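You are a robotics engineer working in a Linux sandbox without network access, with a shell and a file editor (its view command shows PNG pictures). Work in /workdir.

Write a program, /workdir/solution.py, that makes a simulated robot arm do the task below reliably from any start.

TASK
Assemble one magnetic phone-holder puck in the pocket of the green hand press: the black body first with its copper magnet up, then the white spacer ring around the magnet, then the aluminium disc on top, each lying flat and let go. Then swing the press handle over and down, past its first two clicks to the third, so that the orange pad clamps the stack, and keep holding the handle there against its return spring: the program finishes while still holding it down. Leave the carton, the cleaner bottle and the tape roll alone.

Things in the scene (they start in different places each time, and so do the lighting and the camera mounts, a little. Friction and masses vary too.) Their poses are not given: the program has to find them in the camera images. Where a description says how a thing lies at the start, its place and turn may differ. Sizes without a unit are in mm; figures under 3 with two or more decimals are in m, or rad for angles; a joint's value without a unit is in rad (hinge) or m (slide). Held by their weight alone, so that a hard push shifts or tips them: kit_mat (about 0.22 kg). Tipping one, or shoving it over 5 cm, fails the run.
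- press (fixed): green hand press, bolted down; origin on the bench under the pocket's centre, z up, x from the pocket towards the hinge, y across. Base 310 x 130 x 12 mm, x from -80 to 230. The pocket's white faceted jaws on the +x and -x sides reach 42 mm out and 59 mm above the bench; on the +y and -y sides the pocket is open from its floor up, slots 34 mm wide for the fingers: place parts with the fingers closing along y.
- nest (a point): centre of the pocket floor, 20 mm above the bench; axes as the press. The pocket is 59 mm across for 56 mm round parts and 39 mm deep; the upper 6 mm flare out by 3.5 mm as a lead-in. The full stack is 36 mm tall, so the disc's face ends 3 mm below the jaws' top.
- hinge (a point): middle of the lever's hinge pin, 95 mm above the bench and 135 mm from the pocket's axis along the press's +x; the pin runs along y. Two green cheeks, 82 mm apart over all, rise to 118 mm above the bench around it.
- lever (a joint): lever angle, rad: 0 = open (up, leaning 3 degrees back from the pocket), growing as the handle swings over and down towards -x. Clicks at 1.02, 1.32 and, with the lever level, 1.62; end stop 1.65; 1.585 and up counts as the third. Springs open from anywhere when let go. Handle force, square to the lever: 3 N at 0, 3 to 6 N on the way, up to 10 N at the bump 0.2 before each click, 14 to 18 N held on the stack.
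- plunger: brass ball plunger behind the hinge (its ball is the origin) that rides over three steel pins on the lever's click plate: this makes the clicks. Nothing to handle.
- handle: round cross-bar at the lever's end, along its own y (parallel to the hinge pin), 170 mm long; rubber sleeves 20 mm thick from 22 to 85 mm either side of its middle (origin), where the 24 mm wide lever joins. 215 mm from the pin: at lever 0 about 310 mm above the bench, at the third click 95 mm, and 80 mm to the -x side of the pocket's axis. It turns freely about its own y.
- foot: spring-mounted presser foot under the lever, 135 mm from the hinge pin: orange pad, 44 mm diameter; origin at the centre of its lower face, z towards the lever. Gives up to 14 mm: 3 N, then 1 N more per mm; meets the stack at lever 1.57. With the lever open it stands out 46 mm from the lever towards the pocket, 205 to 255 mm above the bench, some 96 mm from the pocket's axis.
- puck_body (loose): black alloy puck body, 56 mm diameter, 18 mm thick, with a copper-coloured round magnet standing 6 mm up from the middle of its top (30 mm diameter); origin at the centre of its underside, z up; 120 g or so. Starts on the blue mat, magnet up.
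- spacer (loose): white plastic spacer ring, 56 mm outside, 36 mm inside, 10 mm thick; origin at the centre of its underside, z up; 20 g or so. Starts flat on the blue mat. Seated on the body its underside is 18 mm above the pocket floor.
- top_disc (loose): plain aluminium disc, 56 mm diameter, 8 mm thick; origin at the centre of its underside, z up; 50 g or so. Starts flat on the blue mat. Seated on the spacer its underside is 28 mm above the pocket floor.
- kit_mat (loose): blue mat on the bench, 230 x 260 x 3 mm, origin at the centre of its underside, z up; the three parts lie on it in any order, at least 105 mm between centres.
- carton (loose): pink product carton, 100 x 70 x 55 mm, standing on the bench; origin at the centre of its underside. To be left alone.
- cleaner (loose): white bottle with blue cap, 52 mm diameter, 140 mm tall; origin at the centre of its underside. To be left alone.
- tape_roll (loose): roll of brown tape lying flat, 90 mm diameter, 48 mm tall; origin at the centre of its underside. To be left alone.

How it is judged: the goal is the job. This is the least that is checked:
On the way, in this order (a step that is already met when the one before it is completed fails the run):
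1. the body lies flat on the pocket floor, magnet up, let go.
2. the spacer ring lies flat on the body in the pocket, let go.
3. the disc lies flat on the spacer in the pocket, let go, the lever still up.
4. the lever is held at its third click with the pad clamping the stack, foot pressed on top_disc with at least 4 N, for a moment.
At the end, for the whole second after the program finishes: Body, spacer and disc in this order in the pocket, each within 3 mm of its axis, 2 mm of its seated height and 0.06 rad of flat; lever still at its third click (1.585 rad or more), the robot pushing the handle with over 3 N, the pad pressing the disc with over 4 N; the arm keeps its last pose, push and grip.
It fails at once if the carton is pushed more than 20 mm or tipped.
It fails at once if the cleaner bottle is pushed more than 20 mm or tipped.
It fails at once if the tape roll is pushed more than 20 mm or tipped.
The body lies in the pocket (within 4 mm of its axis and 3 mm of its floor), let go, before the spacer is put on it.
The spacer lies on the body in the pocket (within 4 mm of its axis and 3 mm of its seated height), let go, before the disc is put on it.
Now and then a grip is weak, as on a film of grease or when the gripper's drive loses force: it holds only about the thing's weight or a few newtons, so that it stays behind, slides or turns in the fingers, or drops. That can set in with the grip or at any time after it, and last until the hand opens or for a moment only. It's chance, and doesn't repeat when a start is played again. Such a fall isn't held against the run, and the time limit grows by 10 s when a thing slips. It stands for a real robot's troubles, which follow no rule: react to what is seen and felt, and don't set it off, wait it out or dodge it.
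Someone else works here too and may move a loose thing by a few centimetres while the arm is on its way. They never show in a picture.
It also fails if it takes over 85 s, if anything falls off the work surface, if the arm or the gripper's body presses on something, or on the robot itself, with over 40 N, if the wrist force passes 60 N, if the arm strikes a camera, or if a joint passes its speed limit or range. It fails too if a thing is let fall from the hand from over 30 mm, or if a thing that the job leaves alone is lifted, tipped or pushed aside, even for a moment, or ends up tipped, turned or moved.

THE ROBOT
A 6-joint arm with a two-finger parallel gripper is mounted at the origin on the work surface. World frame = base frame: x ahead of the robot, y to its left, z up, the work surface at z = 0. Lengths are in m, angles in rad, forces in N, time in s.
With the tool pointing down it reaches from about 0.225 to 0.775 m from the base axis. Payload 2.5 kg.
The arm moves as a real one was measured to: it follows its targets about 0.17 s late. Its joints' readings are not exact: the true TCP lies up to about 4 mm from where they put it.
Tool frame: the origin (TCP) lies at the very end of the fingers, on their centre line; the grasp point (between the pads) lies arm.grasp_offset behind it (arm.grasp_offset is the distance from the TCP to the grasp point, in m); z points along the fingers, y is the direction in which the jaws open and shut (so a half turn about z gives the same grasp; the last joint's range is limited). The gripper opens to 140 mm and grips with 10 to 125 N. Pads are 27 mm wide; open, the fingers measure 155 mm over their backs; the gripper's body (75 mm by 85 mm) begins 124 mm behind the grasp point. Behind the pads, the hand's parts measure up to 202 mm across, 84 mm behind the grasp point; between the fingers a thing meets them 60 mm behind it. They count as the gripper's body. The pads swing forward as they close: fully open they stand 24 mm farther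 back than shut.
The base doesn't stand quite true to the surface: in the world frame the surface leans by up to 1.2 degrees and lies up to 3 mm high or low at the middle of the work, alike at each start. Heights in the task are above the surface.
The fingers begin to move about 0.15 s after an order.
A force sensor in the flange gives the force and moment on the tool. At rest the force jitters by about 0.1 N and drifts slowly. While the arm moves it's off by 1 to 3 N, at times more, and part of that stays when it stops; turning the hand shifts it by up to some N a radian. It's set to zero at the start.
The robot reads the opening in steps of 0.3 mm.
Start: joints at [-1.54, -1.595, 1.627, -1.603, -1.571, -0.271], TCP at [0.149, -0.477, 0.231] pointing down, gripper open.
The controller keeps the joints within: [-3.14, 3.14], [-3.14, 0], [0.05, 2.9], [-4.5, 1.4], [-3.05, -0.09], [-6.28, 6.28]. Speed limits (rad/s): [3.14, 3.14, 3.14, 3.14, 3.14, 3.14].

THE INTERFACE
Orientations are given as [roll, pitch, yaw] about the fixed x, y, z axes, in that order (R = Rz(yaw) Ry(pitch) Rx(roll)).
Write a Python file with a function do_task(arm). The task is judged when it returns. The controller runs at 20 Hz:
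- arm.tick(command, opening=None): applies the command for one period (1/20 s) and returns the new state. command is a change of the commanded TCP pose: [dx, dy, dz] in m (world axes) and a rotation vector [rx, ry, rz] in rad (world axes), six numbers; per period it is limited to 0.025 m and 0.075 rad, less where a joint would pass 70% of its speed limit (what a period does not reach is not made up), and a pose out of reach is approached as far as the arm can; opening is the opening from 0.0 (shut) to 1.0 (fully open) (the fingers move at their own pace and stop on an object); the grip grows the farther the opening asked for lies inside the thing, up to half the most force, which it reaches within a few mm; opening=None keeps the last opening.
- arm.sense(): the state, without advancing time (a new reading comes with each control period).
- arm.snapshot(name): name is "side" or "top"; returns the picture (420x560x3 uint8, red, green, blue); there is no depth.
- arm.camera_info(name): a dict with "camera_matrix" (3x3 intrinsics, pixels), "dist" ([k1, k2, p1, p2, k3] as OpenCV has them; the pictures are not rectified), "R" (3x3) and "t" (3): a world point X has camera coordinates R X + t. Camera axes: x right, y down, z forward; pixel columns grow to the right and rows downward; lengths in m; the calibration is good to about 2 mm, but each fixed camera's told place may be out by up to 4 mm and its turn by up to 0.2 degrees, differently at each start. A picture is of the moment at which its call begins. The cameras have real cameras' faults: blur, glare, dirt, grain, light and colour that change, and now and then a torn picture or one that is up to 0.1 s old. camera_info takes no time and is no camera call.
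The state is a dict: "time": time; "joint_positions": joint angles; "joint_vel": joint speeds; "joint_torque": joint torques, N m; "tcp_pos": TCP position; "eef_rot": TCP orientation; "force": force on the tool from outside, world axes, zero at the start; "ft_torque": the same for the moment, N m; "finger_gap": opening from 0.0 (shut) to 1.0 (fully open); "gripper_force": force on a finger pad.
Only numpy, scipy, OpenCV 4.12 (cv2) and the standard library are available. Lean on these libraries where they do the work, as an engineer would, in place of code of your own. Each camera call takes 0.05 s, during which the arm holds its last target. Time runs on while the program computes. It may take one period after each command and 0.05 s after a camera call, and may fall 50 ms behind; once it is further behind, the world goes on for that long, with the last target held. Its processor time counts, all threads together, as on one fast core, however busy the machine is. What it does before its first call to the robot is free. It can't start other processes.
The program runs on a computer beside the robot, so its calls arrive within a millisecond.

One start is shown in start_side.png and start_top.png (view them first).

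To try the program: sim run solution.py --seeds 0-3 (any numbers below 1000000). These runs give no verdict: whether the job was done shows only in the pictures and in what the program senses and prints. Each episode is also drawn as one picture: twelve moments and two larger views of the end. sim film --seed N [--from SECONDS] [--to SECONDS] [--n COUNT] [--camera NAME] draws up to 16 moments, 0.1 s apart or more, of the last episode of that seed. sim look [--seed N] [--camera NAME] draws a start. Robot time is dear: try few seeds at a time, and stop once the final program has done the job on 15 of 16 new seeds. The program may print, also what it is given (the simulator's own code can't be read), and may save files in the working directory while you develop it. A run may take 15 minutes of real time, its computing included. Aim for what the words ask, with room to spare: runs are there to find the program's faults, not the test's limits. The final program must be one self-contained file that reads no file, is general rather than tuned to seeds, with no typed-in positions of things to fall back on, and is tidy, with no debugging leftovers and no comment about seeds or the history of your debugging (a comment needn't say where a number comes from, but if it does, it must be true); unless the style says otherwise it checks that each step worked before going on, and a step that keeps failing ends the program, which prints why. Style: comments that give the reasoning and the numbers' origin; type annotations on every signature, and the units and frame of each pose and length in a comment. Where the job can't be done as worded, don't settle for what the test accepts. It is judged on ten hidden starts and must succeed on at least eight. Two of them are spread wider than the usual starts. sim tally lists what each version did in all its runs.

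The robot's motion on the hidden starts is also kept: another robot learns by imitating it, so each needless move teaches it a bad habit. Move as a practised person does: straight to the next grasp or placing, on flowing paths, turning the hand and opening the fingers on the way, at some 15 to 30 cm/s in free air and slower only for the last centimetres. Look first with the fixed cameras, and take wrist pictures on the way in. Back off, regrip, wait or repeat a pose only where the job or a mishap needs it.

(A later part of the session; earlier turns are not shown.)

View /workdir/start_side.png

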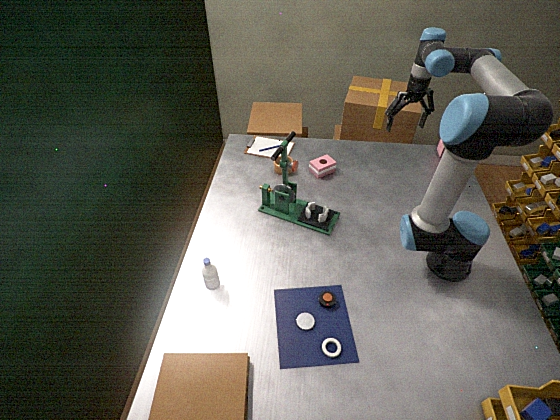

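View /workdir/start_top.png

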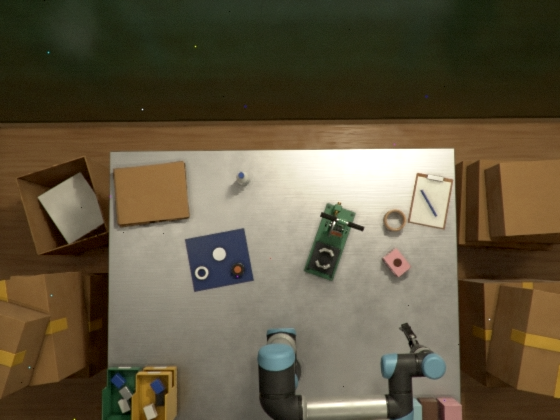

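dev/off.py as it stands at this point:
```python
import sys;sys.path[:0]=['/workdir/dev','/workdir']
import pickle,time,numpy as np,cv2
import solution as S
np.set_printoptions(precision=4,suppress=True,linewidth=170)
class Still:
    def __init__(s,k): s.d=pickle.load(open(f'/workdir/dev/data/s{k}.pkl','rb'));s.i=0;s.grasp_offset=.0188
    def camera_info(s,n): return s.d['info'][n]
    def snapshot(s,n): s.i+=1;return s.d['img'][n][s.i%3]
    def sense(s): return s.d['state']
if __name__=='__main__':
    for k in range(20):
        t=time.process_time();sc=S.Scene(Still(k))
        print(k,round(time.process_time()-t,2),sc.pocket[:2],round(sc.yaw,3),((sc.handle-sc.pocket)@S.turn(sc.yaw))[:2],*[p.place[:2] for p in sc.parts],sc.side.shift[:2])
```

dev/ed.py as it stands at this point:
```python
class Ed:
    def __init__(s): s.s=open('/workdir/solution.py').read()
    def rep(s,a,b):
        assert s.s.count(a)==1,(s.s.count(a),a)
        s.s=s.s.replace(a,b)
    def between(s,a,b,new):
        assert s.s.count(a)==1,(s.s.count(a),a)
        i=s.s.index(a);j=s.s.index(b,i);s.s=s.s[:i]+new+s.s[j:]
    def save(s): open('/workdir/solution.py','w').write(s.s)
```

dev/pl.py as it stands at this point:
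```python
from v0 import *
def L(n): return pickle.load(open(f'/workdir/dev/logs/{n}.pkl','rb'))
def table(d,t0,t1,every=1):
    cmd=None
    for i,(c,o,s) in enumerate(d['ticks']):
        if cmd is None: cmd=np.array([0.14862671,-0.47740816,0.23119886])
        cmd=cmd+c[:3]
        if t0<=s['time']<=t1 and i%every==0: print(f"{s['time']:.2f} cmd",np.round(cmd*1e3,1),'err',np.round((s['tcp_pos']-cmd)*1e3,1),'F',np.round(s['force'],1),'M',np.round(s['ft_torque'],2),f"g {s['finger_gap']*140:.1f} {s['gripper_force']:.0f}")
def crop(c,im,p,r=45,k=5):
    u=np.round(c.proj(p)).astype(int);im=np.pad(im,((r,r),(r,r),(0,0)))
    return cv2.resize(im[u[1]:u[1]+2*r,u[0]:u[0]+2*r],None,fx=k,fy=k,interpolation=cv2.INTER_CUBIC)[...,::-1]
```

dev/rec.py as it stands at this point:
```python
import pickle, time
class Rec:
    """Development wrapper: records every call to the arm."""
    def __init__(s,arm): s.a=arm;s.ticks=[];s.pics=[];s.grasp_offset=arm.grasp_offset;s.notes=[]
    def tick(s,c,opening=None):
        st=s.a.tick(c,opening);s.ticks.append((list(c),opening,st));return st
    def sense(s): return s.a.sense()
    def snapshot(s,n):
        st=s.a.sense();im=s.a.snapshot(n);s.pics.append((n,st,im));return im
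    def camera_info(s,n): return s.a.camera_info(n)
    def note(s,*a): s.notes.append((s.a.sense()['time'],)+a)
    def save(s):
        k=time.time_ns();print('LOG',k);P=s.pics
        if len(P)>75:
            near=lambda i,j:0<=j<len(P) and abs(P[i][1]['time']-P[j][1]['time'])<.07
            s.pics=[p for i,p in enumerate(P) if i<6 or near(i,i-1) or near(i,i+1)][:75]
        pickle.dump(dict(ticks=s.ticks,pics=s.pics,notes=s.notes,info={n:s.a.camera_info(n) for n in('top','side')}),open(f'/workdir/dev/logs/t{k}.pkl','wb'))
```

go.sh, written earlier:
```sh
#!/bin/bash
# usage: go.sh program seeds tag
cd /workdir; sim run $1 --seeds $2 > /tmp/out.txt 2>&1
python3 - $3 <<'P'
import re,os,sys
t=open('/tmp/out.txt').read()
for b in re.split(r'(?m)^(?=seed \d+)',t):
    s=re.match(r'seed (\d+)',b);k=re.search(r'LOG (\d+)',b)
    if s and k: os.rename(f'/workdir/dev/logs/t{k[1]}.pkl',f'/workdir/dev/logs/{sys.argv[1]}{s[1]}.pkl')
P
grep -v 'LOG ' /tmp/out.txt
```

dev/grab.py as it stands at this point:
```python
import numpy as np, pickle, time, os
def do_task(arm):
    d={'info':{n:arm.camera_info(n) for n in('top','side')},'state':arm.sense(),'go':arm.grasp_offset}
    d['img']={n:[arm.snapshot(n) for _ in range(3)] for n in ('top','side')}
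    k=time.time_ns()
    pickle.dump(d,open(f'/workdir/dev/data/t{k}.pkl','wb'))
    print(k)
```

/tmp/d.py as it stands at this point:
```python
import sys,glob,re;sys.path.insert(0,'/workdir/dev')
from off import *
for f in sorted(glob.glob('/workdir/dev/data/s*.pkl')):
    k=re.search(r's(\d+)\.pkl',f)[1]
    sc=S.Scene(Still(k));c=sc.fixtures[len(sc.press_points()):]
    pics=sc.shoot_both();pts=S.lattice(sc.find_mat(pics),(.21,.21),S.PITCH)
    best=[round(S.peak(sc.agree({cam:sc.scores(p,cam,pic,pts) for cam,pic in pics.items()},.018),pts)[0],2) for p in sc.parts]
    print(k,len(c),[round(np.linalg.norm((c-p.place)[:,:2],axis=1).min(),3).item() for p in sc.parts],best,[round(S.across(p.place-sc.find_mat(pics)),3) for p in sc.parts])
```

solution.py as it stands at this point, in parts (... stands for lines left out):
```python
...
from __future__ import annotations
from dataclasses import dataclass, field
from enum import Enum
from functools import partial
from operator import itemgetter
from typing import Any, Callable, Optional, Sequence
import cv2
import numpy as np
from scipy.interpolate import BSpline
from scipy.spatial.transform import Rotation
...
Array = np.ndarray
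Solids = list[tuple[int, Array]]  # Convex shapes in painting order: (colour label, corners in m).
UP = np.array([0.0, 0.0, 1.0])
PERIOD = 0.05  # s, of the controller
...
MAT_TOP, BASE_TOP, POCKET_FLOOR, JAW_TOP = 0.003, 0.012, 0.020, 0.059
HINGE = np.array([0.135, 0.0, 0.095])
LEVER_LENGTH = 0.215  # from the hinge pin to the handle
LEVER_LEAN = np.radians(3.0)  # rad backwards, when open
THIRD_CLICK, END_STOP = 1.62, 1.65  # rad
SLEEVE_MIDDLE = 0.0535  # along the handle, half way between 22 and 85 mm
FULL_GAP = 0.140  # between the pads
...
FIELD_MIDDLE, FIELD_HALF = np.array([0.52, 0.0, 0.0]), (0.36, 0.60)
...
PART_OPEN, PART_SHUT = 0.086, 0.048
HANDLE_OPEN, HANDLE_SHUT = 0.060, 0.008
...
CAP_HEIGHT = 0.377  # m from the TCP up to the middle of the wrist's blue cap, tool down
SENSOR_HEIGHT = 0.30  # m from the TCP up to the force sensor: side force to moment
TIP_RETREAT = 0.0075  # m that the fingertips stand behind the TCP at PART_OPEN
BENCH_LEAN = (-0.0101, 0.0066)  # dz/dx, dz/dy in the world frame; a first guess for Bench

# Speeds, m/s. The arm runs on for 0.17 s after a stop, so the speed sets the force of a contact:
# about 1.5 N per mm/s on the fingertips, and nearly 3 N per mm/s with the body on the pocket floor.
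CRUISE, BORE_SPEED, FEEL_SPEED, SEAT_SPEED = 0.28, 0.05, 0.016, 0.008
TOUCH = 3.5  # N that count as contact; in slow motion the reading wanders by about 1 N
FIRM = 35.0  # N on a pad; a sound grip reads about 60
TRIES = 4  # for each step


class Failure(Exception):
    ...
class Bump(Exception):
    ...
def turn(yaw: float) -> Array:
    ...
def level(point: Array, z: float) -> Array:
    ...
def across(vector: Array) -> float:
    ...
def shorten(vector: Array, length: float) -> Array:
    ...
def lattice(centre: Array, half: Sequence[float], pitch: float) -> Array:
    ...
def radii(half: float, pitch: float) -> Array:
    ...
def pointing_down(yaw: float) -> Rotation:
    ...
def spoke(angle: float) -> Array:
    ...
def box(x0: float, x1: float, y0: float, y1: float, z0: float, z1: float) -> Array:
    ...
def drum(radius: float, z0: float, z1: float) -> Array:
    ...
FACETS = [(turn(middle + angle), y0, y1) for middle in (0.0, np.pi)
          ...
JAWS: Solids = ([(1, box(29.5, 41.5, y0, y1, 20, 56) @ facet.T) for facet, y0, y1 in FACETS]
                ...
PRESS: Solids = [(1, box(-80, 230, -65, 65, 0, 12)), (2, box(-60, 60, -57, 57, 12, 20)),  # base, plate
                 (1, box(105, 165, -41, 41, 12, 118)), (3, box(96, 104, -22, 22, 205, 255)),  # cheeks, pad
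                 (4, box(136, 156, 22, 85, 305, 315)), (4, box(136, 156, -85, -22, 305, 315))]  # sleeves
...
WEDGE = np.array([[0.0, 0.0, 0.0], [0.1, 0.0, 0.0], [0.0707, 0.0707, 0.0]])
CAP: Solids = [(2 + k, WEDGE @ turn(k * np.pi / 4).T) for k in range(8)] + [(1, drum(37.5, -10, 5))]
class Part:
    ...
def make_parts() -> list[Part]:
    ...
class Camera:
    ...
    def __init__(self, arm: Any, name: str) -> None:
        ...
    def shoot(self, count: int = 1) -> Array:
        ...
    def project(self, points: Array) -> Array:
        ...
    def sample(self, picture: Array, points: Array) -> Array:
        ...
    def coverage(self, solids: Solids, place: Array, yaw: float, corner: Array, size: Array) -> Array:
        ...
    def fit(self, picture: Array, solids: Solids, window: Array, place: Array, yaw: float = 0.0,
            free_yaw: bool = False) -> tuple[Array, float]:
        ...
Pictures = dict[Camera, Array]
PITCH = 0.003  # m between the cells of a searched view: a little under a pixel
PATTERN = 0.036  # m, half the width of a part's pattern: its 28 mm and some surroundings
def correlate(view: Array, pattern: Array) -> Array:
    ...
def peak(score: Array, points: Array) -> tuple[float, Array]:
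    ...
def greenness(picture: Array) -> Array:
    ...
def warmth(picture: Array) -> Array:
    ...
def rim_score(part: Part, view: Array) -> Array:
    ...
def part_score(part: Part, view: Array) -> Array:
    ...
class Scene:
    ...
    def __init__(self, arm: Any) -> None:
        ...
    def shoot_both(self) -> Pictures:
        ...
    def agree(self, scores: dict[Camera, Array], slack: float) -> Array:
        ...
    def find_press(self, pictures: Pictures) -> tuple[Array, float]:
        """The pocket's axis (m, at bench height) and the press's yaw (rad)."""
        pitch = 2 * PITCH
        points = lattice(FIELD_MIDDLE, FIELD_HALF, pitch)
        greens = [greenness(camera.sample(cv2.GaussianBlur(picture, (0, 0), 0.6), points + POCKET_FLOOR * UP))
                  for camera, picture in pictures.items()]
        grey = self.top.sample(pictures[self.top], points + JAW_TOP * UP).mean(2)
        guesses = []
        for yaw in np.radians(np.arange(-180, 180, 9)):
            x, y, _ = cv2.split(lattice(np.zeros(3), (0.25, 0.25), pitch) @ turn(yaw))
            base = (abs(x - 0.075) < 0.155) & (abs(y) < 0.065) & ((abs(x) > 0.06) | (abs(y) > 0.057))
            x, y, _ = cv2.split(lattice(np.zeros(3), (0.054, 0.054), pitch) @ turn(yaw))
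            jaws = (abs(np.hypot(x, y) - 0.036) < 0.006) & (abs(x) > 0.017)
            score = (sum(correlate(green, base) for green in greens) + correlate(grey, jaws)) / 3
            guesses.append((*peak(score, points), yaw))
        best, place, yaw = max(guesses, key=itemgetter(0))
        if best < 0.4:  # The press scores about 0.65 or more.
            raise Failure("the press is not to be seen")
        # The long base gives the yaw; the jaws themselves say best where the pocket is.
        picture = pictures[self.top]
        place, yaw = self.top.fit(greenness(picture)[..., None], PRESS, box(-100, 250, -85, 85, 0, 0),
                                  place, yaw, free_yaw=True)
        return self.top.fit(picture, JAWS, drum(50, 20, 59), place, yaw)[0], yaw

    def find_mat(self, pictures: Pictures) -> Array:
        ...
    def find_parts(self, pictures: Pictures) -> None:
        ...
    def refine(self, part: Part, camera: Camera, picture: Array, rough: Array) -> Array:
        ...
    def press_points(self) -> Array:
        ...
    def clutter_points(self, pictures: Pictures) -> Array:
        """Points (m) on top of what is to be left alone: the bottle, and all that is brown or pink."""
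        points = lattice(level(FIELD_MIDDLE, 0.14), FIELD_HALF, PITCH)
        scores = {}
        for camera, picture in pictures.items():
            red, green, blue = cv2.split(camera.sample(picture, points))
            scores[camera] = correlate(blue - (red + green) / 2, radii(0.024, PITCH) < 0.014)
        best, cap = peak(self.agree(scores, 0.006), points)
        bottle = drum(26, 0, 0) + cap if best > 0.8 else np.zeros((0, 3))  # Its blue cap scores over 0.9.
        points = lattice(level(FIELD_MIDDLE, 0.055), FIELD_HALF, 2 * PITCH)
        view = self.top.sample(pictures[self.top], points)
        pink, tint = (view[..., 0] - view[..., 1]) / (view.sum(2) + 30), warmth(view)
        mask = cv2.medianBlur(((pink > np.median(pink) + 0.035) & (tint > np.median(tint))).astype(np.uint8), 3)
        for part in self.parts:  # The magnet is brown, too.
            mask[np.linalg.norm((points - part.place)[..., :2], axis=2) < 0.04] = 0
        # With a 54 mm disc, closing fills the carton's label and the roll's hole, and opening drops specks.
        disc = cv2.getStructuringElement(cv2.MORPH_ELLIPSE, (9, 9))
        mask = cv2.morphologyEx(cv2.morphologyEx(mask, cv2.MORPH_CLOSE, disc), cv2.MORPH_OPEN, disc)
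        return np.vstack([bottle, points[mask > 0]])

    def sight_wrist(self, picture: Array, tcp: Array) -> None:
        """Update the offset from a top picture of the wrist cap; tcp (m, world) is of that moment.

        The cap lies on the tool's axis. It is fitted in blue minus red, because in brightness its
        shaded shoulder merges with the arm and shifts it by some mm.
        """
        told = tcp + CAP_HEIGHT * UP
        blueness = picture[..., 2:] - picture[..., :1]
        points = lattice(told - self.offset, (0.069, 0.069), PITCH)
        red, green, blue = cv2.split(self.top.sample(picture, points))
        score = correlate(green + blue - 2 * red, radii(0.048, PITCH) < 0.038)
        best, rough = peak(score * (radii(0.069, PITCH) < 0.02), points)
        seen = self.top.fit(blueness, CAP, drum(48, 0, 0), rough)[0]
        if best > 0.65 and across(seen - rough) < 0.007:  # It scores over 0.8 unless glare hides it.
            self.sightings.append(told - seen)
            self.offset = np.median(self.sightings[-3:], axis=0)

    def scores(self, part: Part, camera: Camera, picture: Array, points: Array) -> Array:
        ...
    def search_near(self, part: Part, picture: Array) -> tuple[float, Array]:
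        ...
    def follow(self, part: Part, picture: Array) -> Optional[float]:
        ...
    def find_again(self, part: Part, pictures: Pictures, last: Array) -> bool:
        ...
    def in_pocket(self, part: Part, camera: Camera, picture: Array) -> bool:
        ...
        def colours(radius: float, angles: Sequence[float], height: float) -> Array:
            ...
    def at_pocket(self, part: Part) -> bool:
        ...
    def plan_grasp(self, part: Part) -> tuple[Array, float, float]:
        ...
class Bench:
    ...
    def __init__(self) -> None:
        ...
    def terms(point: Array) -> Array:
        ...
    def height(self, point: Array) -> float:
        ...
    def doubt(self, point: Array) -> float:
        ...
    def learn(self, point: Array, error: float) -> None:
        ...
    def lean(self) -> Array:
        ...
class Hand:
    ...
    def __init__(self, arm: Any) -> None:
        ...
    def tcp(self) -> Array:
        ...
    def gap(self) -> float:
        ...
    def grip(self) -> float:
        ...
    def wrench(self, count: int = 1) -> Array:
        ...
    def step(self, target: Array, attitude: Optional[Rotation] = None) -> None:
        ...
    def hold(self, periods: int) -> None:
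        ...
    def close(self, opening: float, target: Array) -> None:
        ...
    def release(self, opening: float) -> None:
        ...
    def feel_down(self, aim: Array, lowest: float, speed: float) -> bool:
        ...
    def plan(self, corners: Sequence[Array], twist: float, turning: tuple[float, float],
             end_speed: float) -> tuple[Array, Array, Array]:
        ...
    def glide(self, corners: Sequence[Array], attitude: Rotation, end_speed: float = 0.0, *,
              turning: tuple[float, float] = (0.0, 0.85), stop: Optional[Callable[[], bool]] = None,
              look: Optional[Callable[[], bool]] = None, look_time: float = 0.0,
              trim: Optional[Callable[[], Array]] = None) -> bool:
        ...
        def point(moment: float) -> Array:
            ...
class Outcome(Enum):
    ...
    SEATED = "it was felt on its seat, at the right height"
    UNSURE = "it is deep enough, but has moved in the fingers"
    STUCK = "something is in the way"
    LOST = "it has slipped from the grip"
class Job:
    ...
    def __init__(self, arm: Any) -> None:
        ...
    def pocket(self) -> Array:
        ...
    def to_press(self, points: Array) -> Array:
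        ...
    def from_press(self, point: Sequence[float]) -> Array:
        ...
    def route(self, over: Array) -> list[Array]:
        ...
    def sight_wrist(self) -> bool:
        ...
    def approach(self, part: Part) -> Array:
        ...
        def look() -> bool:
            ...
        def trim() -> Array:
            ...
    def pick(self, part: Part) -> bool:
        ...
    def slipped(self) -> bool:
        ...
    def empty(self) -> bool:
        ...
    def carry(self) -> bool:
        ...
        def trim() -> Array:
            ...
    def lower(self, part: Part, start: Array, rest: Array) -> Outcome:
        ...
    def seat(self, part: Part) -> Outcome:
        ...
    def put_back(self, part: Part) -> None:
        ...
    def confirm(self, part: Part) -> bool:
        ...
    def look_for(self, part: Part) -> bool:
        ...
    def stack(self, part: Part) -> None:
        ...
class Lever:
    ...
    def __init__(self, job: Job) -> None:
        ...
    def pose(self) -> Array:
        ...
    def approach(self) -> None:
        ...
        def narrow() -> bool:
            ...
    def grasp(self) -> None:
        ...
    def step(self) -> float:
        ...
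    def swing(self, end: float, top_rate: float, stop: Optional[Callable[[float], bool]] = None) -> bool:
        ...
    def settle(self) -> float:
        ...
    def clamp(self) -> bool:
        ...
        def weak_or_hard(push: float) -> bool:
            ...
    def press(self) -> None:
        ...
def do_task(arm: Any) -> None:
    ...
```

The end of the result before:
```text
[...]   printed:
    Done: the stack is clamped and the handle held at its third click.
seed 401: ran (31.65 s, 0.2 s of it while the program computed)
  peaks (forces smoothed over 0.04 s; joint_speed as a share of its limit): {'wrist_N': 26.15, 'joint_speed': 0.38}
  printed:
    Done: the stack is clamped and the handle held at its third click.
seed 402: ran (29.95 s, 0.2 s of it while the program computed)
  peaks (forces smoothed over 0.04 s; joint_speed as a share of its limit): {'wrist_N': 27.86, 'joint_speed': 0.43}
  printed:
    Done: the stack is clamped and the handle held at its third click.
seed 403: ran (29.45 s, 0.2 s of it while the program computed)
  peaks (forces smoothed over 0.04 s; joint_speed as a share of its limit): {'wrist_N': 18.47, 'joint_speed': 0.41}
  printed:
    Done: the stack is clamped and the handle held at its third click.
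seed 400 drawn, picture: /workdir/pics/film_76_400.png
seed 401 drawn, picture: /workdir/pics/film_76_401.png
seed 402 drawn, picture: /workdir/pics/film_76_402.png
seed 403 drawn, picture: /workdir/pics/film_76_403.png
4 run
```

```bash
cd /workdir && cat > /tmp/g.py <<'E'
import sys,glob,re;sys.path.insert(0,'/workdir/dev')
from off import *
src=open('/workdir/solution.py').read()
src=src.replace("        if best < 0.4:","        N['press'].append(best)\n        if best < 0.4:").replace("        bottle = drum(26","        N['bottle'].append(best)\n        bottle = drum(26").replace("        if best > 0.65 and","        N['cap'].append(best)\n        if best > 0.65 and")
import types,collections
m=types.ModuleType('m');sys.modules['m']=m;m.N=collections.defaultdict(list);exec(src,m.__dict__)
off=[]
for f in sorted(glob.glob('/workdir/dev/data/s*.pkl')):
    sc=m.Scene(Still(re.search(r's(\d+)\.pkl',f)[1]));off.append(S.across(sc.offset))
for k,v in m.N.items(): print(k,np.sort(v).round(2))
print(max(off))
E
python3 /tmp/g.py; grep -n '#' solution.py | grep -E '[0-9]' | cut -c1-170
```

```text
press [0.65 0.65 0.66 0.67 0.67 0.7  0.71 0.72 0.73 0.73 0.73 0.73 0.73 0.74 0.75 0.75 0.75 0.76 0.76 0.77 0.77 0.78 0.78 0.78 0.79 0.79 0.79 0.79 0.79 0.79 0.79 0.8  0.8
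 0.81 0.81 0.81 0.82 0.82 0.82 0.83 0.84]
bottle [0.72 0.83 0.9  0.92 0.92 0.92 0.93 0.93 0.93 0.93 0.93 0.93 0.94 0.94 0.94 0.94 0.94 0.94 0.94 0.94 0.94 0.94 0.95 0.95 0.95 0.95 0.95 0.95 0.95 0.95 0.95 0.95 0.95
 0.95 0.95 0.95 0.95 0.95 0.96 0.96 0.96]
cap [0.41 0.81 0.88 0.92 0.93 0.95 0.95 0.96 0.96 0.96 0.96 0.96 0.96 0.96 0.97 0.97 0.97 0.97 0.97 0.97 0.97 0.97 0.97 0.97 0.97 0.97 0.97 0.97 0.98 0.98 0.98 0.98 0.98
 0.98 0.98 0.98 0.98 0.98 0.98 0.98 0.98]
0.010642629884355458
26:cv2.setNumThreads(1)  # The pictures are small, and every thread's time counts.
29:Solids = list[tuple[int, Array]]  # Convex shapes in painting order: (colour label, corners in m).
32:PERIOD = 0.05  # s, of the controller
34:# From the task's description (m above the bench, or press frame).
37:LEVER_LENGTH = 0.215  # from the hinge pin to the handle
38:LEVER_LEAN = np.radians(3.0)  # rad backwards, when open
39:THIRD_CLICK, END_STOP = 1.62, 1.65  # rad
40:SLEEVE_MIDDLE = 0.0535  # along the handle, half way between 22 and 85 mm
41:FULL_GAP = 0.140  # between the pads
42:# The field that is searched: the bench ahead of the robot, as far as it reaches (seen frame).
45:# Finger gaps, m. Open leaves 15 mm or more on each side; shut lies far enough inside for 60 N.
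49:# Measured on this robot.
50:CAP_HEIGHT = 0.377  # m from the TCP up to the middle of the wrist's blue cap, tool down
51:SENSOR_HEIGHT = 0.30  # m from the TCP up to the force sensor: side force to moment
52:TIP_RETREAT = 0.0075  # m that the fingertips stand behind the TCP at PART_OPEN
53:BENCH_LEAN = (-0.0101, 0.0066)  # dz/dx, dz/dy in the world frame; a first guess for Bench
55:# Speeds, m/s. The arm runs on for 0.17 s after a stop, so the speed sets the force of a contact:
56:# about 1.5 N per mm/s on the fingertips, and nearly 3 N per mm/s with the body on the pocket floor.
58:TOUCH = 3.5  # N that count as contact; in slow motion the reading wanders by about 1 N
59:FIRM = 35.0  # N on a pad; a sound grip reads about 60
60:TRIES = 4  # for each step
71:# ------------------------------------------------------------------------------------ geometry
115:# -------------------------------------------------------------------------------------- models
128:# Press frame. Sizes that the task does not give (facets, dark plate, cheeks) are read off pictures.
133:PRESS: Solids = [(1, box(-80, 230, -65, 65, 0, 12)), (2, box(-60, 60, -57, 57, 12, 20)),  # base, plate
134:                 (1, box(105, 165, -41, 41, 12, 118)), (3, box(96, 104, -22, 22, 205, 255)),  # cheeks, pad
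135:                 (4, box(136, 156, 22, 85, 305, 315)), (4, box(136, 156, -85, -22, 305, 315))]  # sleeves
136:# Origin at the wrist cap's middle. Eight wedges behind it take up whatever surrounds it.
145:    seat: float  # its underside above the bench, when it is in the stack
146:    face: float  # its highest face above its underside
147:    inner: float  # radius of its magnet or hole; 0 for none
148:    leeway: float  # how far it can sag in the fingers and yet not be taken for one that is caught
149:    solids: Solids  # origin at the centre of its underside
150:    place: Array = field(default_factory=partial(np.full, 3, np.inf))  # of that origin, seen frame, once found
151:    home: Array = field(init=False)  # its last place on the mat, seen frame
152:    plain_score: float = field(init=False)  # what it scores in this light, in plain view of Scene.watcher
153:    bias: Array = field(init=False)  # how far off that camera places it, seen frame; shine can add 5 mm
167:# -------------------------------------------------------------------------------------- vision
177:        self.shift = np.zeros(3)  # m, from the seen frame to this camera's idea of the world
202:        fine = 5  # Drawn this much finer, then blurred by about as much as the lens does.
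232:            for _ in range(2):  # Cauchy weights play down glints, dirt and shadows.
239:            # One Gauss-Newton step, counted in mm and hundredths of a radian.
258:PITCH = 0.003  # m between the cells of a searched view: a little under a pixel
259:PATTERN = 0.036  # m, half the width of a part's pattern: its 28 mm and some surroundings
297:    energy += 4 * np.median(energy) + 50  # so that grain does not count as edges
313:    if part.name != "body":  # light on the dark mat
316:    # Copper within black. A correlation is blind to strength, so the middle must also be truly redder.
329:        self.watcher = self.side  # the camera that follows the parts
332:        self.pocket, self.yaw = self.find_press(pictures)  # the press frame's origin and heading
335:        # Until the wrist is sighted, trust the side camera most: it is half as far away.
365:        if best < 0.4:  # The press scores about 0.65 or more.
367:        # The long base gives the yaw; the jaws themselves say best where the pocket is.
383:        on_mat = radii(0.21, PITCH) < 0.175  # half its diagonal
388:            if best < 0.55:  # A part that only one camera can make out still scores more.
395:        # The side camera sees the parts until the hand is upon them, so it is the one to watch for
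396:        # moves, unless glare keeps it from seeing them clearly and about where the top camera does.
426:        bottle = drum(26, 0, 0) + cap if best > 0.8 else np.zeros((0, 3))  # Its blue cap scores over 0.9.
431:        for part in self.parts:  # The magnet is brown, too.
433:        # With a 54 mm disc, closing fills the carton's label and the roll's hole, and opening drops specks.
451:        if best > 0.65 and across(seen - rough) < 0.007:  # It scores over 0.8 unless glare hides it.
471:        if best < max(0.88 * part.plain_score, 0.7):  # Half behind a finger, its place would be out.
475:        if moved < (0.005 if place[2] == MAT_TOP else 0.015):  # The cameras were matched on the mat only.
485:        for height in (0.0, BASE_TOP, POCKET_FLOOR, 0.035, 0.05):  # the last two: on the stack or the jaws
490:            score *= (abs(y) > 0.05) | (x < 0.09)  # The hinge's round parts are not it.
491:            if height:  # Only the press can hold it up.
495:        if best < 0.62:  # In the open it scores over 0.9, among the jaws about 0.75.
515:        copper = np.median(middle[:, 0] - middle[:, 2]) > 0.25  # Copper gives 0.5 or so and up, the disc 0.1.
516:        white = np.sort(ring.mean(1))[2 if camera is self.side else 0] > 0.4  # From the side a jaw hides some.
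535:        tall = points[:, 2] > 0.07  # reaches the finger links, which stand out farther than the tips
552:        self.plane = np.array([0.0, *BENCH_LEAN])  # height (m) at the field's middle, and slopes
580:# -------------------------------------------------------------------------------------- motion
588:        self.target = self.tcp  # as commanded; the arm follows 0.17 s later
590:        self.velocity = np.zeros(3)  # m/s, of the target, so that one glide can flow into the next
591:        self.opening = FULL_GAP  # m, as commanded
638:            # The pads also feel a push on their tips, so their force counts only once they have moved.
673:        # As fast as these allow: 0.9 m/s2 in bends, 1.2 rad/s of twist, 0.7 m/s2 up, 0.45 m/s2 down.
702:            # A picture holds the target for one period: the steps before and after it make that up.
709:            # Free motion changes the reading by up to 6 N; at the start a contact may still be letting go.
721:# ----------------------------------------------------------------------------------------- job
737:        self.pocket_felt: Optional[Array] = None  # the pocket's axis, once a part has gone in
756:        if np.hypot(x, y) < 0.07 and z < JAW_TOP + 0.01:  # straight up until the tips clear the jaws
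758:        elif z < 0.04:  # up from between the parts, of which the tallest reaches 27 mm
763:        vias = []  # (how far along the line, the corner)
764:        # Near the 0.225 m inner reach the base joint would have to race.
768:        # The lever and its handle rise from x = 0.096 on, 0.085 either side; the hand is 0.2 across.
786:        loose = scene.parts[scene.parts.index(part):]  # A neighbour may get moved under a finger, too.
790:            # Once the hand is over the part it hides it; and only then is it slow enough sideways
791:            # that a late picture does not misplace the wrist.
798:            picture = scene.watcher.shoot()  # A torn picture can feign a move; a second one undoes that.
810:            # The slow part begins this far (m) above the ground, more where a part may lie askew.
813:            over = level(low, max(low[2] + 0.04, 0.095))  # 36 mm above the jaws, which it may cross
828:        # In the pocket the tips go no lower than the part itself, or they would grip the one beneath.
852:        entry = pocket + (JAW_TOP + 0.002 + self.bench.doubt(pocket)) * UP  # where the slow part begins
853:        if across(entry - hand.target) < 0.04:  # It was taken from the jaws.
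861:        # After the first part the pocket's place is known by feel, and the camera is not needed.
872:        pressed_at: list[float] = []  # heights (m above the bench) since the present contact began
878:            # Pressed on the lead-in it still creeps down, by some 0.1 mm a period.
883:            # In a weak grip it slides up the pads unfelt, or has sagged and so stops early.
885:                # If it had to give way, it now grazes the wall, and the axis lies up to 0.8 mm farther on.
889:                    self.bench.learn(hand.tcp - part.seat * UP, 0.001)  # The part may sit a little askew.
893:            # The moment shows a side force far more quietly than the force reading does. The arm
894:            # yields about 0.2 mm per N; a quarter of that each period is stable despite the lag.
897:                z = hand.tcp[2] - 0.0008  # leans on it with about 10 N
900:                # Slow through the 6 mm lead-in, quicker in the bore, and easing off towards the seat.
911:        # Six tries 5 mm out cover errors up to 8 mm; those along x first, where the slots are tight.
912:        # In the bore there is only 1.5 mm of room, and only the magnet to catch on.
919:            for share in (0.0, 0.0, 0.4, 0.8, 1.0, 1.0):  # up first, since it jams if dragged
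936:        hand.glide([level(hand.target, 0.15)], hand.attitude)  # It looks down at about 45 degrees.
942:        last = hand.tcp - scene.offset  # seen frame
944:        # It may just have stayed behind on the mat, where the side camera sees it past the hand.
950:        # Towards the press's -y the arm is out of the way of both cameras.
990:        self.axes = job.bench.lean() @ turn(job.scene.yaw)  # of the press frame
991:        # The hinge is reckoned from the jaws' top, since that is what was seen and felt.
993:        # The fingers close along x and keep one attitude, as the handle turns freely. For a far
994:        # press they point outwards, which keeps the wrist within reach at the handle's height.
997:        self.reach = self.attitude.apply([0.0, 0.0, job.grasp_offset])  # from the handle to the TCP
998:        self.angle = 0.0  # rad, of the lever, as commanded
999:        self.give = np.zeros(2)  # m yielded along the lever and along the handle
1000:        self.rest = np.zeros(6)  # the wrench (N, N m) with nothing held
1001:        self.efforts: list[tuple[float, float]] = []  # lever angle (rad), push square to the lever (N)
1011:        self.angle = 0.01  # 2 mm forward: the closing pads should draw the lever on, not into its stop.
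1015:            if hand.tcp[2] > 0.08:  # clear of the stack
1019:        # The foot reaches 255 mm up and the handle 320 mm: rise beside the one, arc over the other.
1029:        self.rest = np.mean(hand.wrenches[-6:-2], axis=0)  # while the pads were still on their way
1040:        # The arc is a few mm out, which would cost tens of N: yield 0.025 mm per N and period.
1050:            # Speed up by 2.5 rad/s2, slow by 1.2 rad/s2, and go the last 0.02 rad at 0.1 rad/s.
1067:            return (hand.grip < FIRM and len(self.efforts) > 3) or push > 24  # The stack takes 18 N at most.
1069:        # 0.9 rad/s is 19 cm/s at the handle. Under the load the arm stays about 0.01 rad short.
1073:        if self.efforts[-1][1] > 24:  # the end stop if it is where that should be, else an obstacle
1078:        # The foot's spring adds about 6 N between meeting the stack (1.57) and the click, and without
1079:        # it the handle never takes more than 10 N.
1083:        # Not felt, so the handle may have slid up the pads: find the end stop and ease off from there.
```

```bash
cd /workdir && python3 - <<'E'
import sys;sys.path.insert(0,'dev')
from ed import Ed
e=Ed()
e.rep("""        bottle = drum(26, 0, 0) + cap if best > 0.8 else np.zeros((0, 3))  # Its blue cap scores over 0.9.
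""","""        bottle = drum(26, 0, 0) + cap if best > 0.65 else np.zeros((0, 3))  # Its cap scores 0.9, in glare 0.7.
""")
e.save()
E
python3 - <<'E'
import sys;sys.path.insert(0,'/workdir/dev')
from off import *
sc=S.Scene(Still(301));c=sc.fixtures[len(sc.press_points()):][:48].mean(0);print(c,sc.top.project(c));print([sc.plan_grasp(p)[1:] for p in sc.parts],sc.yaw)
im=sc.top.shoot(3);u=sc.top.project(c).round().astype(int);print(im[u[1],u[0]])
E
awk 'length>120' solution.py; md5sum solution.py; sim run solution.py --seeds 500-503
```

```text
[0.781 0.117 0.14 ] [246.5838 188.296 ]
[(np.float64(-0.17876410843448406), np.float64(0.003)), (np.float64(-0.17876410843448406), np.float64(0.003)), (np.float64(-0.17876410843448406), np.float64(0.003))] -0.17876410843448406
[49. 55. 85.]
a4e1604f3d8a725421c121e9c98988fa  solution.py
seed 500: ran (30.19 s, 0.19 s of it while the program computed)
  peaks (forces smoothed over 0.04 s; joint_speed as a share of its limit): {'wrist_N': 22.34, 'joint_speed': 0.41}
  printed:
    Done: the stack is clamped and the handle held at its third click.
seed 501: ran (30.52 s, 0.22 s of it while the program computed)
  peaks (forces smoothed over 0.04 s; joint_speed as a share of its limit): {'wrist_N': 28.19, 'joint_speed': 0.39}
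  printed:
    Done: the stack is clamped and the handle held at its third click.
seed 502: ran (31.26 s, 0.21 s of it while the program computed)
  peaks (forces smoothed over 0.04 s; joint_speed as a share of its limit): {'wrist_N': 16.67, 'joint_speed': 0.41}
  printed:
    Done: the stack is clamped and the handle held at its third click.
seed 503: ran (31.56 s, 0.21 s of it while the program computed)
  peaks (forces smoothed over 0.04 s; joint_speed as a share of its limit): {'wrist_N': 19.34, 'joint_speed': 0.4}
  printed:
    Done: the stack is clamped and the handle held at its third click.
seed 500 drawn, picture: /workdir/pics/film_80_500.png
seed 501 drawn, picture: /workdir/pics/film_80_501.png
seed 502 drawn, picture: /workdir/pics/film_80_502.png
seed 503 drawn, picture: /workdir/pics/film_80_503.png
4 run
```

```bash
cd /workdir && sim run solution.py --seeds 504-509
```

```text
seed 504: ran (30.26 s, 0.21 s of it while the program computed)
  peaks (forces smoothed over 0.04 s; joint_speed as a share of its limit): {'wrist_N': 24.83, 'joint_speed': 0.38}
  printed:
    Done: the stack is clamped and the handle held at its third click.
seed 505: ran (29.02 s, 0.17 s of it while the program computed)
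  peaks (forces smoothed over 0.04 s; joint_speed as a share of its limit): {'wrist_N': 20.62, 'joint_speed': 0.38}
  printed:
    Done: the stack is clamped and the handle held at its third click.
seed 506: ran (29.35 s, 0.2 s of it while the program computed)
  peaks (forces smoothed over 0.04 s; joint_speed as a share of its limit): {'wrist_N': 21.59, 'joint_speed': 0.43}
  printed:
    Done: the stack is clamped and the handle held at its third click.
seed 507: ran (30.49 s, 0.19 s of it while the program computed)
  peaks (forces smoothed over 0.04 s; joint_speed as a share of its limit): {'wrist_N': 41.32, 'joint_speed': 0.41}
  printed:
    The body was not felt on its seat: it is deep enough, but has moved in the fingers.
    Done: the stack is clamped and the handle held at its third click.
seed 508: ran (30.19 s, 0.19 s of it while the program computed)
  peaks (forces smoothed over 0.04 s; joint_speed as a share of its limit): {'wrist_N': 32.46, 'joint_speed': 0.42}
  printed:
    Done: the stack is clamped and the handle held at its third click.
seed 509: ran (30.3 s, 0.2 s of it while the program computed)
  peaks (forces smoothed over 0.04 s; joint_speed as a share of its limit): {'wrist_N': 17.73, 'joint_speed': 0.41}
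  printed:
    Done: the stack is clamped and the handle held at its third click.
seed 504 drawn, picture: /workdir/pics/film_86_504.png
seed 505 drawn, picture: /workdir/pics/film_86_505.png
seed 506 drawn, picture: /workdir/pics/film_86_506.png
seed 507 drawn, picture: /workdir/pics/film_86_507.png
seed 508 drawn, picture: /workdir/pics/film_86_508.png
seed 509 drawn, picture: /workdir/pics/film_86_509.png
6 run
```

```bash
cd /workdir && sim film --seed 507 --from 5.5 --to 11.5 --n 16 --camera side; sed -n 862,906p solution.py
```

```text
picture: /workdir/pics/part_1_507.png
        return hand.glide(corners, pointing_down(self.scene.yaw), FEEL_SPEED, stop=self.slipped,
                          look=self.sight_wrist if first else None, look_time=0.5, trim=trim)

    def lower(self, part: Part, start: Array, rest: Array) -> Outcome:
        """Lower the held part over start (m) until it stops, giving way to the lead-in.

        rest is the wrench (N, N m) with the part hanging free.
        """
        hand, floor, doubt = self.hand, self.bench.height(start), self.bench.doubt(start)
        aim, free_aim = start.copy(), start.copy()
        pressed_at: list[float] = []  # heights (m above the bench) since the present contact began
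        for _ in range(120):
            load = hand.wrench() - rest
            height = hand.tcp[2] - floor
            to_go = height - part.seat
            pressed_at = [*pressed_at, height] if load[2] > TOUCH else []
            # Pressed on the lead-in it still creeps down, by some 0.1 mm a period.
            stalled = len(pressed_at) > 5 and pressed_at[-6] - height < 0.00015
            seated = bool(pressed_at) and abs(to_go) < doubt + 0.001 and hand.grip > FIRM
            if self.slipped():
                return Outcome.LOST
            # In a weak grip it slides up the pads unfelt, or has sagged and so stops early.
            if seated or to_go < -doubt - 0.0015 or (stalled and to_go < part.leeway):
                # If it had to give way, it now grazes the wall, and the axis lies up to 0.8 mm farther on.
                yielded = free_aim - start
                self.pocket_felt = free_aim + yielded - shorten(yielded, 0.0008)
                if seated:
                    self.bench.learn(hand.tcp - part.seat * UP, 0.001)  # The part may sit a little askew.
                return Outcome.SEATED if seated else Outcome.UNSURE
            if stalled:
                break
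            # The moment shows a side force far more quietly than the force reading does. The arm
            # yields about 0.2 mm per N; a quarter of that each period is stable despite the lag.
            aim += 5e-5 * shorten(np.array([-load[4], load[3], 0.0]) / SENSOR_HEIGHT, 0.7)
            if pressed_at:
                z = hand.tcp[2] - 0.0008  # leans on it with about 10 N
            else:
                free_aim = aim.copy()
                # Slow through the 6 mm lead-in, quicker in the bore, and easing off towards the seat.
                ahead = max(hand.target[2] - floor - part.seat - doubt, 0.0)
                limit = FEEL_SPEED if height > JAW_TOP - 0.006 else BORE_SPEED
                z = hand.target[2] - PERIOD * min(limit, SEAT_SPEED + 5 * ahead)
            hand.step(level(aim, z))
        return Outcome.STUCK
```

View /workdir/pics/part_1_507.png

```bash
cd /workdir && cat dev/ins.py; cat > /tmp/h.py <<'E'
import sys;sys.path.insert(0,'/workdir/dev')
from off import *
from pl import L
for n in sys.argv[1:]:
    d=L(n);T=d['ticks']
    rel=[j for j in range(1,len(T)) if T[j][1]>.6 and T[j-1][1]<.4][0]
    z0=T[rel][2]['tcp_pos'][2];f0=T[rel-40][2]['force'][2]
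    cmd=0.23119886+np.cumsum([c[2] for c,o,s in T])
    print(n)
    for j in range(rel-34,rel+6):
        s=T[j][2];print(f"  {s['time']:.2f} cmd {(cmd[j]-z0)*1e3:5.1f} z {(s['tcp_pos'][2]-z0)*1e3:5.1f} F {s['force'][2]-f0:5.1f} gap {s['finger_gap']*140:.1f} grip {s['gripper_force']:.0f}")
E
python3 /tmp/h.py c104 c301
```

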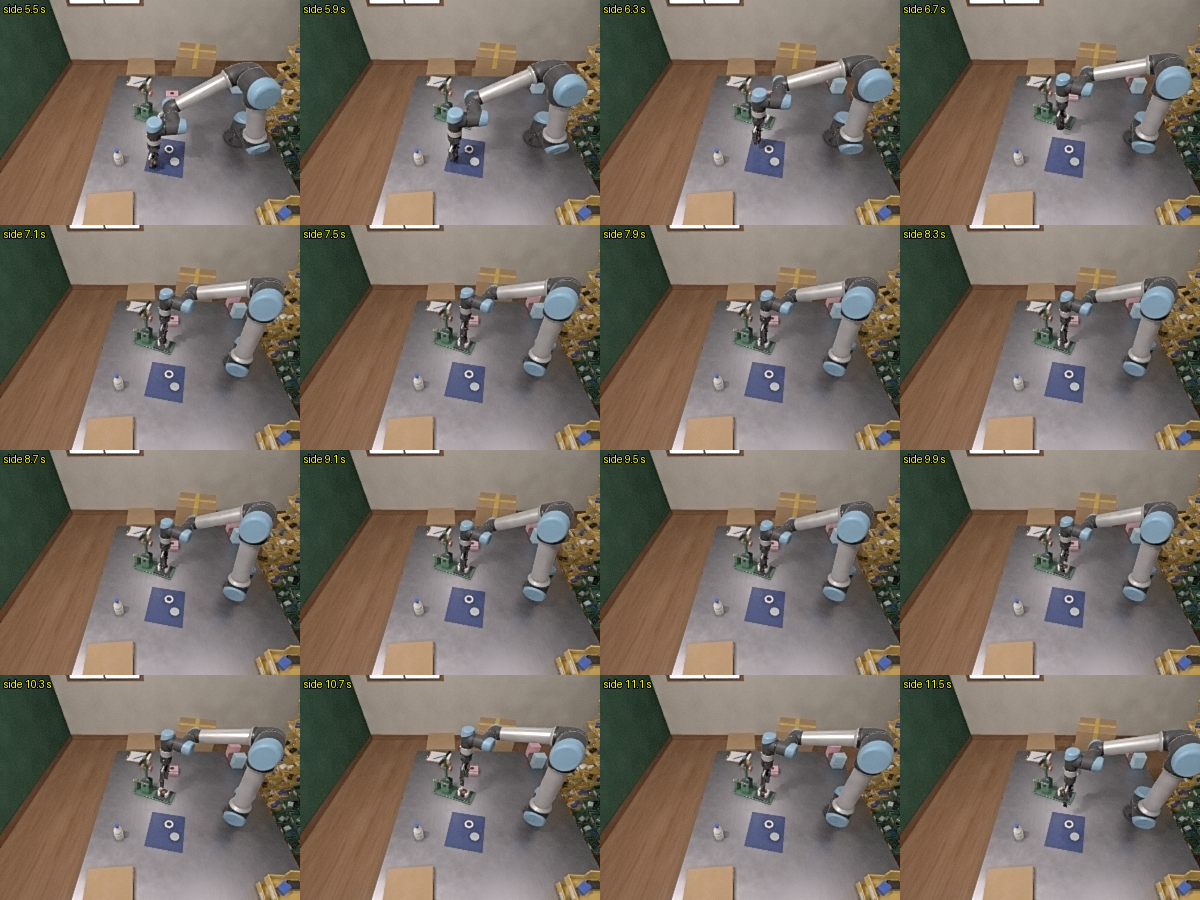

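```text
import sys;sys.path.insert(0,'/workdir/dev')
from pl import *
from v1 import rz
def ins(name,t0,t1,every=1):
    d=L(name);cmd=np.array([0.14862671,-0.47740816,0.23119886]);first=None;print(name)
    for i,(c,o,s) in enumerate(d['ticks']):
        cmd=cmd+c[:3]
        if t0<=s['time']<=t1:
            if first is None: first=s;c0=cmd*[1,1,0];R=rz(s['eef_rot'][2])
            if i%every==0:print(f"{s['time']:.2f} cmd",np.round((cmd-c0)@R*1e3,1),'tcp',np.round((s['tcp_pos']-c0)@R*1e3,1),'F',np.round((s['force']-first['force'])@R,1),'M',np.round((s['ft_torque']-first['ft_torque'])@R,2),f"g {s['finger_gap']*140:.1f} {s['gripper_force']:.0f}")
if __name__=='__main__': ins(sys.argv[1],*map(float,sys.argv[2:4]),*map(int,sys.argv[4:]))
c104
  7.17 cmd  39.7 z  42.7 F  -1.2 gap 52.2 grip 63
  7.22 cmd  38.9 z  41.7 F  -1.2 gap 52.2 grip 63
  7.27 cmd  38.1 z  40.7 F  -1.1 gap 52.2 grip 63
  7.32 cmd  37.3 z  39.8 F  -1.3 gap 52.2 grip 63
  7.37 cmd  36.5 z  39.0 F  -1.5 gap 52.2 grip 63
  7.42 cmd  35.7 z  38.2 F  -1.5 gap 52.2 grip 63
  7.47 cmd  34.9 z  37.4 F  -0.9 gap 52.2 grip 63
  7.52 cmd  34.1 z  36.6 F  -0.6 gap 52.2 grip 63
  7.57 cmd  33.3 z  35.8 F  -1.2 gap 52.2 grip 63
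  7.62 cmd  32.5 z  35.0 F  -1.3 gap 52.2 grip 63
  7.67 cmd  31.7 z  34.2 F  -1.1 gap 52.2 grip 63
  7.72 cmd  30.9 z  33.4 F  -1.2 gap 52.2 grip 63
  7.77 cmd  30.1 z  32.6 F  -1.3 gap 52.2 grip 63
  7.82 cmd  27.6 z  31.7 F  -1.4 gap 52.2 grip 63
  7.87 cmd  25.1 z  30.7 F  -0.7 gap 52.2 grip 63
  7.92 cmd  22.6 z  29.2 F  -0.7 gap 52.2 grip 63
  7.97 cmd  20.1 z  27.2 F  -0.6 gap 52.2 grip 63
  8.02 cmd  17.6 z  25.0 F  -0.7 gap 52.2 grip 63
  8.07 cmd  15.1 z  22.7 F  -0.1 gap 52.2 grip 63
  8.12 cmd  12.6 z  20.3 F  -0.8 gap 52.2 grip 63
  8.17 cmd  10.1 z  17.8 F  -0.4 gap 52.2 grip 63
  8.22 cmd   7.6 z  15.4 F   0.1 gap 52.2 grip 63
  8.27 cmd   5.6 z  12.9 F  -0.5 gap 52.2 grip 63
  8.32 cmd   4.1 z  10.5 F  -1.5 gap 52.2 grip 63
  8.37 cmd   3.0 z   8.3 F  -1.3 gap 52.2 grip 63
  8.42 cmd   2.1 z   6.4 F  -1.8 gap 52.2 grip 63
  8.47 cmd   1.5 z   4.8 F  -0.8 gap 52.2 grip 63
  8.52 cmd   1.0 z   3.5 F  -0.9 gap 52.2 grip 63
  8.57 cmd   0.6 z   2.6 F  -0.6 gap 52.2 grip 63
  8.62 cmd   0.2 z   1.8 F  -0.7 gap 52.2 grip 63
  8.67 cmd  -0.2 z   1.2 F  -0.7 gap 52.2 grip 63
  8.72 cmd  -0.6 z   0.7 F  -0.9 gap 52.2 grip 63
  8.77 cmd  -1.0 z   0.2 F  -0.6 gap 52.2 grip 63
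  8.82 cmd  -1.4 z   0.1 F   8.7 gap 52.2 grip 63
  8.87 cmd   0.1 z   0.0 F  12.4 gap 52.2 grip 64
  8.92 cmd   0.1 z   0.0 F   8.9 gap 52.2 grip 64
  8.97 cmd   0.1 z   0.1 F   3.7 gap 52.2 grip 63
  9.02 cmd   0.1 z  -0.1 F   0.3 gap 62.3 grip 0
  9.07 cmd   0.9 z  -0.1 F   0.2 gap 74.7 grip 0
  9.12 cmd   5.5 z   0.1 F   0.3 gap 85.1 grip 0
c301
  8.38 cmd  39.3 z  42.0 F   0.6 gap 52.2 grip 63
  8.43 cmd  38.5 z  41.1 F   1.7 gap 52.2 grip 63
  8.48 cmd  37.7 z  40.2 F   0.6 gap 52.2 grip 63
  8.53 cmd  36.9 z  39.4 F   1.1 gap 52.2 grip 63
  8.58 cmd  36.1 z  38.6 F   0.5 gap 52.2 grip 63
  8.63 cmd  35.3 z  37.8 F   1.2 gap 52.2 grip 63
  8.68 cmd  34.5 z  37.0 F   1.5 gap 52.2 grip 63
  8.73 cmd  33.7 z  36.2 F   0.8 gap 52.2 grip 63
  8.78 cmd  32.9 z  35.4 F   0.9 gap 52.2 grip 63
  8.83 cmd  32.1 z  34.6 F   1.0 gap 52.2 grip 63
  8.88 cmd  31.3 z  33.8 F   0.8 gap 52.2 grip 63
  8.93 cmd  30.5 z  33.0 F   0.9 gap 52.2 grip 63
  8.98 cmd  29.7 z  32.2 F   1.1 gap 52.2 grip 63
  9.03 cmd  27.2 z  31.4 F   1.1 gap 52.2 grip 63
  9.08 cmd  24.7 z  30.3 F   1.2 gap 52.2 grip 63
  9.13 cmd  22.2 z  28.8 F   1.5 gap 52.2 grip 63
  9.18 cmd  19.7 z  26.8 F   1.4 gap 52.2 grip 63
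  9.23 cmd  17.2 z  24.6 F   1.3 gap 52.2 grip 63
  9.28 cmd  14.7 z  22.2 F   1.5 gap 52.2 grip 63
  9.33 cmd  12.2 z  19.8 F   1.1 gap 52.2 grip 63
  9.38 cmd   9.7 z  17.4 F   1.0 gap 52.2 grip 63
  9.43 cmd   7.3 z  14.9 F   0.8 gap 52.2 grip 64
  9.48 cmd   5.4 z  12.4 F   0.9 gap 52.2 grip 64
  9.53 cmd   4.1 z  10.1 F   0.4 gap 52.2 grip 64
  9.58 cmd   3.0 z   8.0 F   1.0 gap 52.2 grip 64
  9.63 cmd   2.3 z   6.3 F   0.9 gap 52.2 grip 64
  9.68 cmd   1.7 z   4.8 F   0.6 gap 52.2 grip 64
  9.73 cmd   1.2 z   3.6 F   0.5 gap 52.2 grip 64
  9.78 cmd   0.8 z   2.7 F   0.4 gap 52.2 grip 64
  9.83 cmd   0.4 z   2.0 F   1.1 gap 52.2 grip 64
  9.88 cmd   0.0 z   1.4 F   0.6 gap 52.2 grip 64
  9.93 cmd  -0.4 z   0.9 F   0.5 gap 52.2 grip 64
  9.98 cmd  -0.8 z   0.5 F   0.8 gap 52.2 grip 64
  10.03 cmd  -1.2 z   0.1 F  11.8 gap 52.2 grip 64
  10.08 cmd   0.1 z   0.0 F  22.6 gap 52.2 grip 65
  10.13 cmd   0.1 z   0.0 F  17.1 gap 52.2 grip 65
  10.18 cmd   0.1 z   0.1 F  10.8 gap 52.2 grip 64
  10.23 cmd   0.1 z  -0.0 F   1.7 gap 62.3 grip 0
  10.28 cmd   1.0 z   0.0 F   1.5 gap 74.7 grip 0
  10.33 cmd   5.6 z   0.2 F   1.5 gap 85.1 grip 0
```

```bash
cd /workdir && python3 - <<'E'
import sys;sys.path.insert(0,'dev')
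from ed import Ed
e=Ed()
e.rep("CRUISE, BORE_SPEED, FEEL_SPEED, SEAT_SPEED = 0.28, 0.05, 0.016, 0.008","CRUISE, FEEL_SPEED, SEAT_SPEED = 0.28, 0.016, 0.008")
e.rep("""                # Slow through the 6 mm lead-in, quicker in the bore, and easing off towards the seat.
""","""                # No faster in the bore, since a part that has sagged lands early; slower still at the seat.
""")
e.rep("""                limit = FEEL_SPEED if height > JAW_TOP - 0.006 else BORE_SPEED
                z = hand.target[2] - PERIOD * min(limit, SEAT_SPEED + 5 * ahead)
""","""                z = hand.target[2] - PERIOD * min(FEEL_SPEED, SEAT_SPEED + 5 * ahead)
""")
e.rep("        for _ in range(120):\n","        for _ in range(150):\n")
e.save()
E
grep -n BORE solution.py
cat > dev/run2.py <<'E'
import sys;sys.path[:0]=['/workdir/dev','/workdir']
import solution as S
from rec import Rec
low=S.Job.lower
def lower(self,part,start,rest):
    f,d=self.bench.height(start),self.bench.doubt(start)
    o=low(self,part,start,rest)
    print(part.name,o.name,'t %.2f to_go %.1f doubt %.1f'%(self.hand.state['time'],(self.hand.tcp[2]-f-part.seat)*1e3,d*1e3),'grip %.0f gap %.1f'%(self.hand.grip,self.hand.gap*1e3))
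    return o
S.Job.lower=lower
def do_task(arm):
    arm=Rec(arm)
    try: S.do_task(arm)
    finally: arm.save()
E
dev/go.sh dev/run2.py 507 d; python3 /tmp/h.py d507 | tail -22
```

```text
seed 507: ran (31.95 s, 0.2 s of it while the program computed)
  peaks (forces smoothed over 0.04 s; joint_speed as a share of its limit): {'wrist_N': 28.26, 'joint_speed': 0.41}
  printed:
    body SEATED t 10.55 to_go 0.4 doubt 1.6 grip 64 gap 52.2
    spacer UNSURE t 17.10 to_go 3.2 doubt 1.0 grip 63 gap 50.5
    The spacer was not felt on its seat: it is deep enough, but has moved in the fingers.
    disc SEATED t 24.60 to_go 0.1 doubt 1.0 grip 63 gap 51.2
    Done: the stack is clamped and the handle held at its third click.
seed 507 drawn, picture: /workdir/pics/film_87_507.png
1 run
  9.80 cmd   7.8 z  10.2 F  -0.1 gap 52.2 grip 63
  9.85 cmd   7.0 z   9.4 F  -0.2 gap 52.2 grip 63
  9.90 cmd   6.2 z   8.6 F   0.1 gap 52.2 grip 63
  9.95 cmd   5.4 z   7.8 F   0.1 gap 52.2 grip 63
  10.00 cmd   4.6 z   7.0 F   0.2 gap 52.2 grip 63
  10.05 cmd   3.8 z   6.2 F   0.0 gap 52.2 grip 63
  10.10 cmd   3.0 z   5.4 F  -0.2 gap 52.2 grip 63
  10.15 cmd   2.2 z   4.6 F  -0.7 gap 52.2 grip 63
  10.20 cmd   1.6 z   3.8 F  -1.2 gap 52.2 grip 63
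  10.25 cmd   1.1 z   3.0 F   0.4 gap 52.2 grip 63
  10.30 cmd   0.7 z   2.3 F   0.1 gap 52.2 grip 63
  10.35 cmd   0.3 z   1.7 F  -0.2 gap 52.2 grip 63
  10.40 cmd  -0.1 z   1.2 F  -0.1 gap 52.2 grip 63
  10.45 cmd  -0.5 z   0.7 F  -0.1 gap 52.2 grip 63
  10.50 cmd  -0.9 z   0.3 F  -0.5 gap 52.2 grip 63
  10.55 cmd  -1.3 z   0.1 F   8.6 gap 52.2 grip 64
  10.60 cmd   0.1 z   0.0 F  12.9 gap 52.2 grip 64
  10.65 cmd   0.1 z   0.0 F   9.1 gap 52.2 grip 64
  10.70 cmd   0.1 z   0.1 F   4.5 gap 52.2 grip 63
  10.75 cmd   0.1 z  -0.1 F   1.1 gap 62.3 grip 0
  10.80 cmd   1.0 z  -0.0 F   0.8 gap 74.7 grip 0
  10.85 cmd   5.5 z   0.1 F   0.6 gap 85.1 grip 0
```

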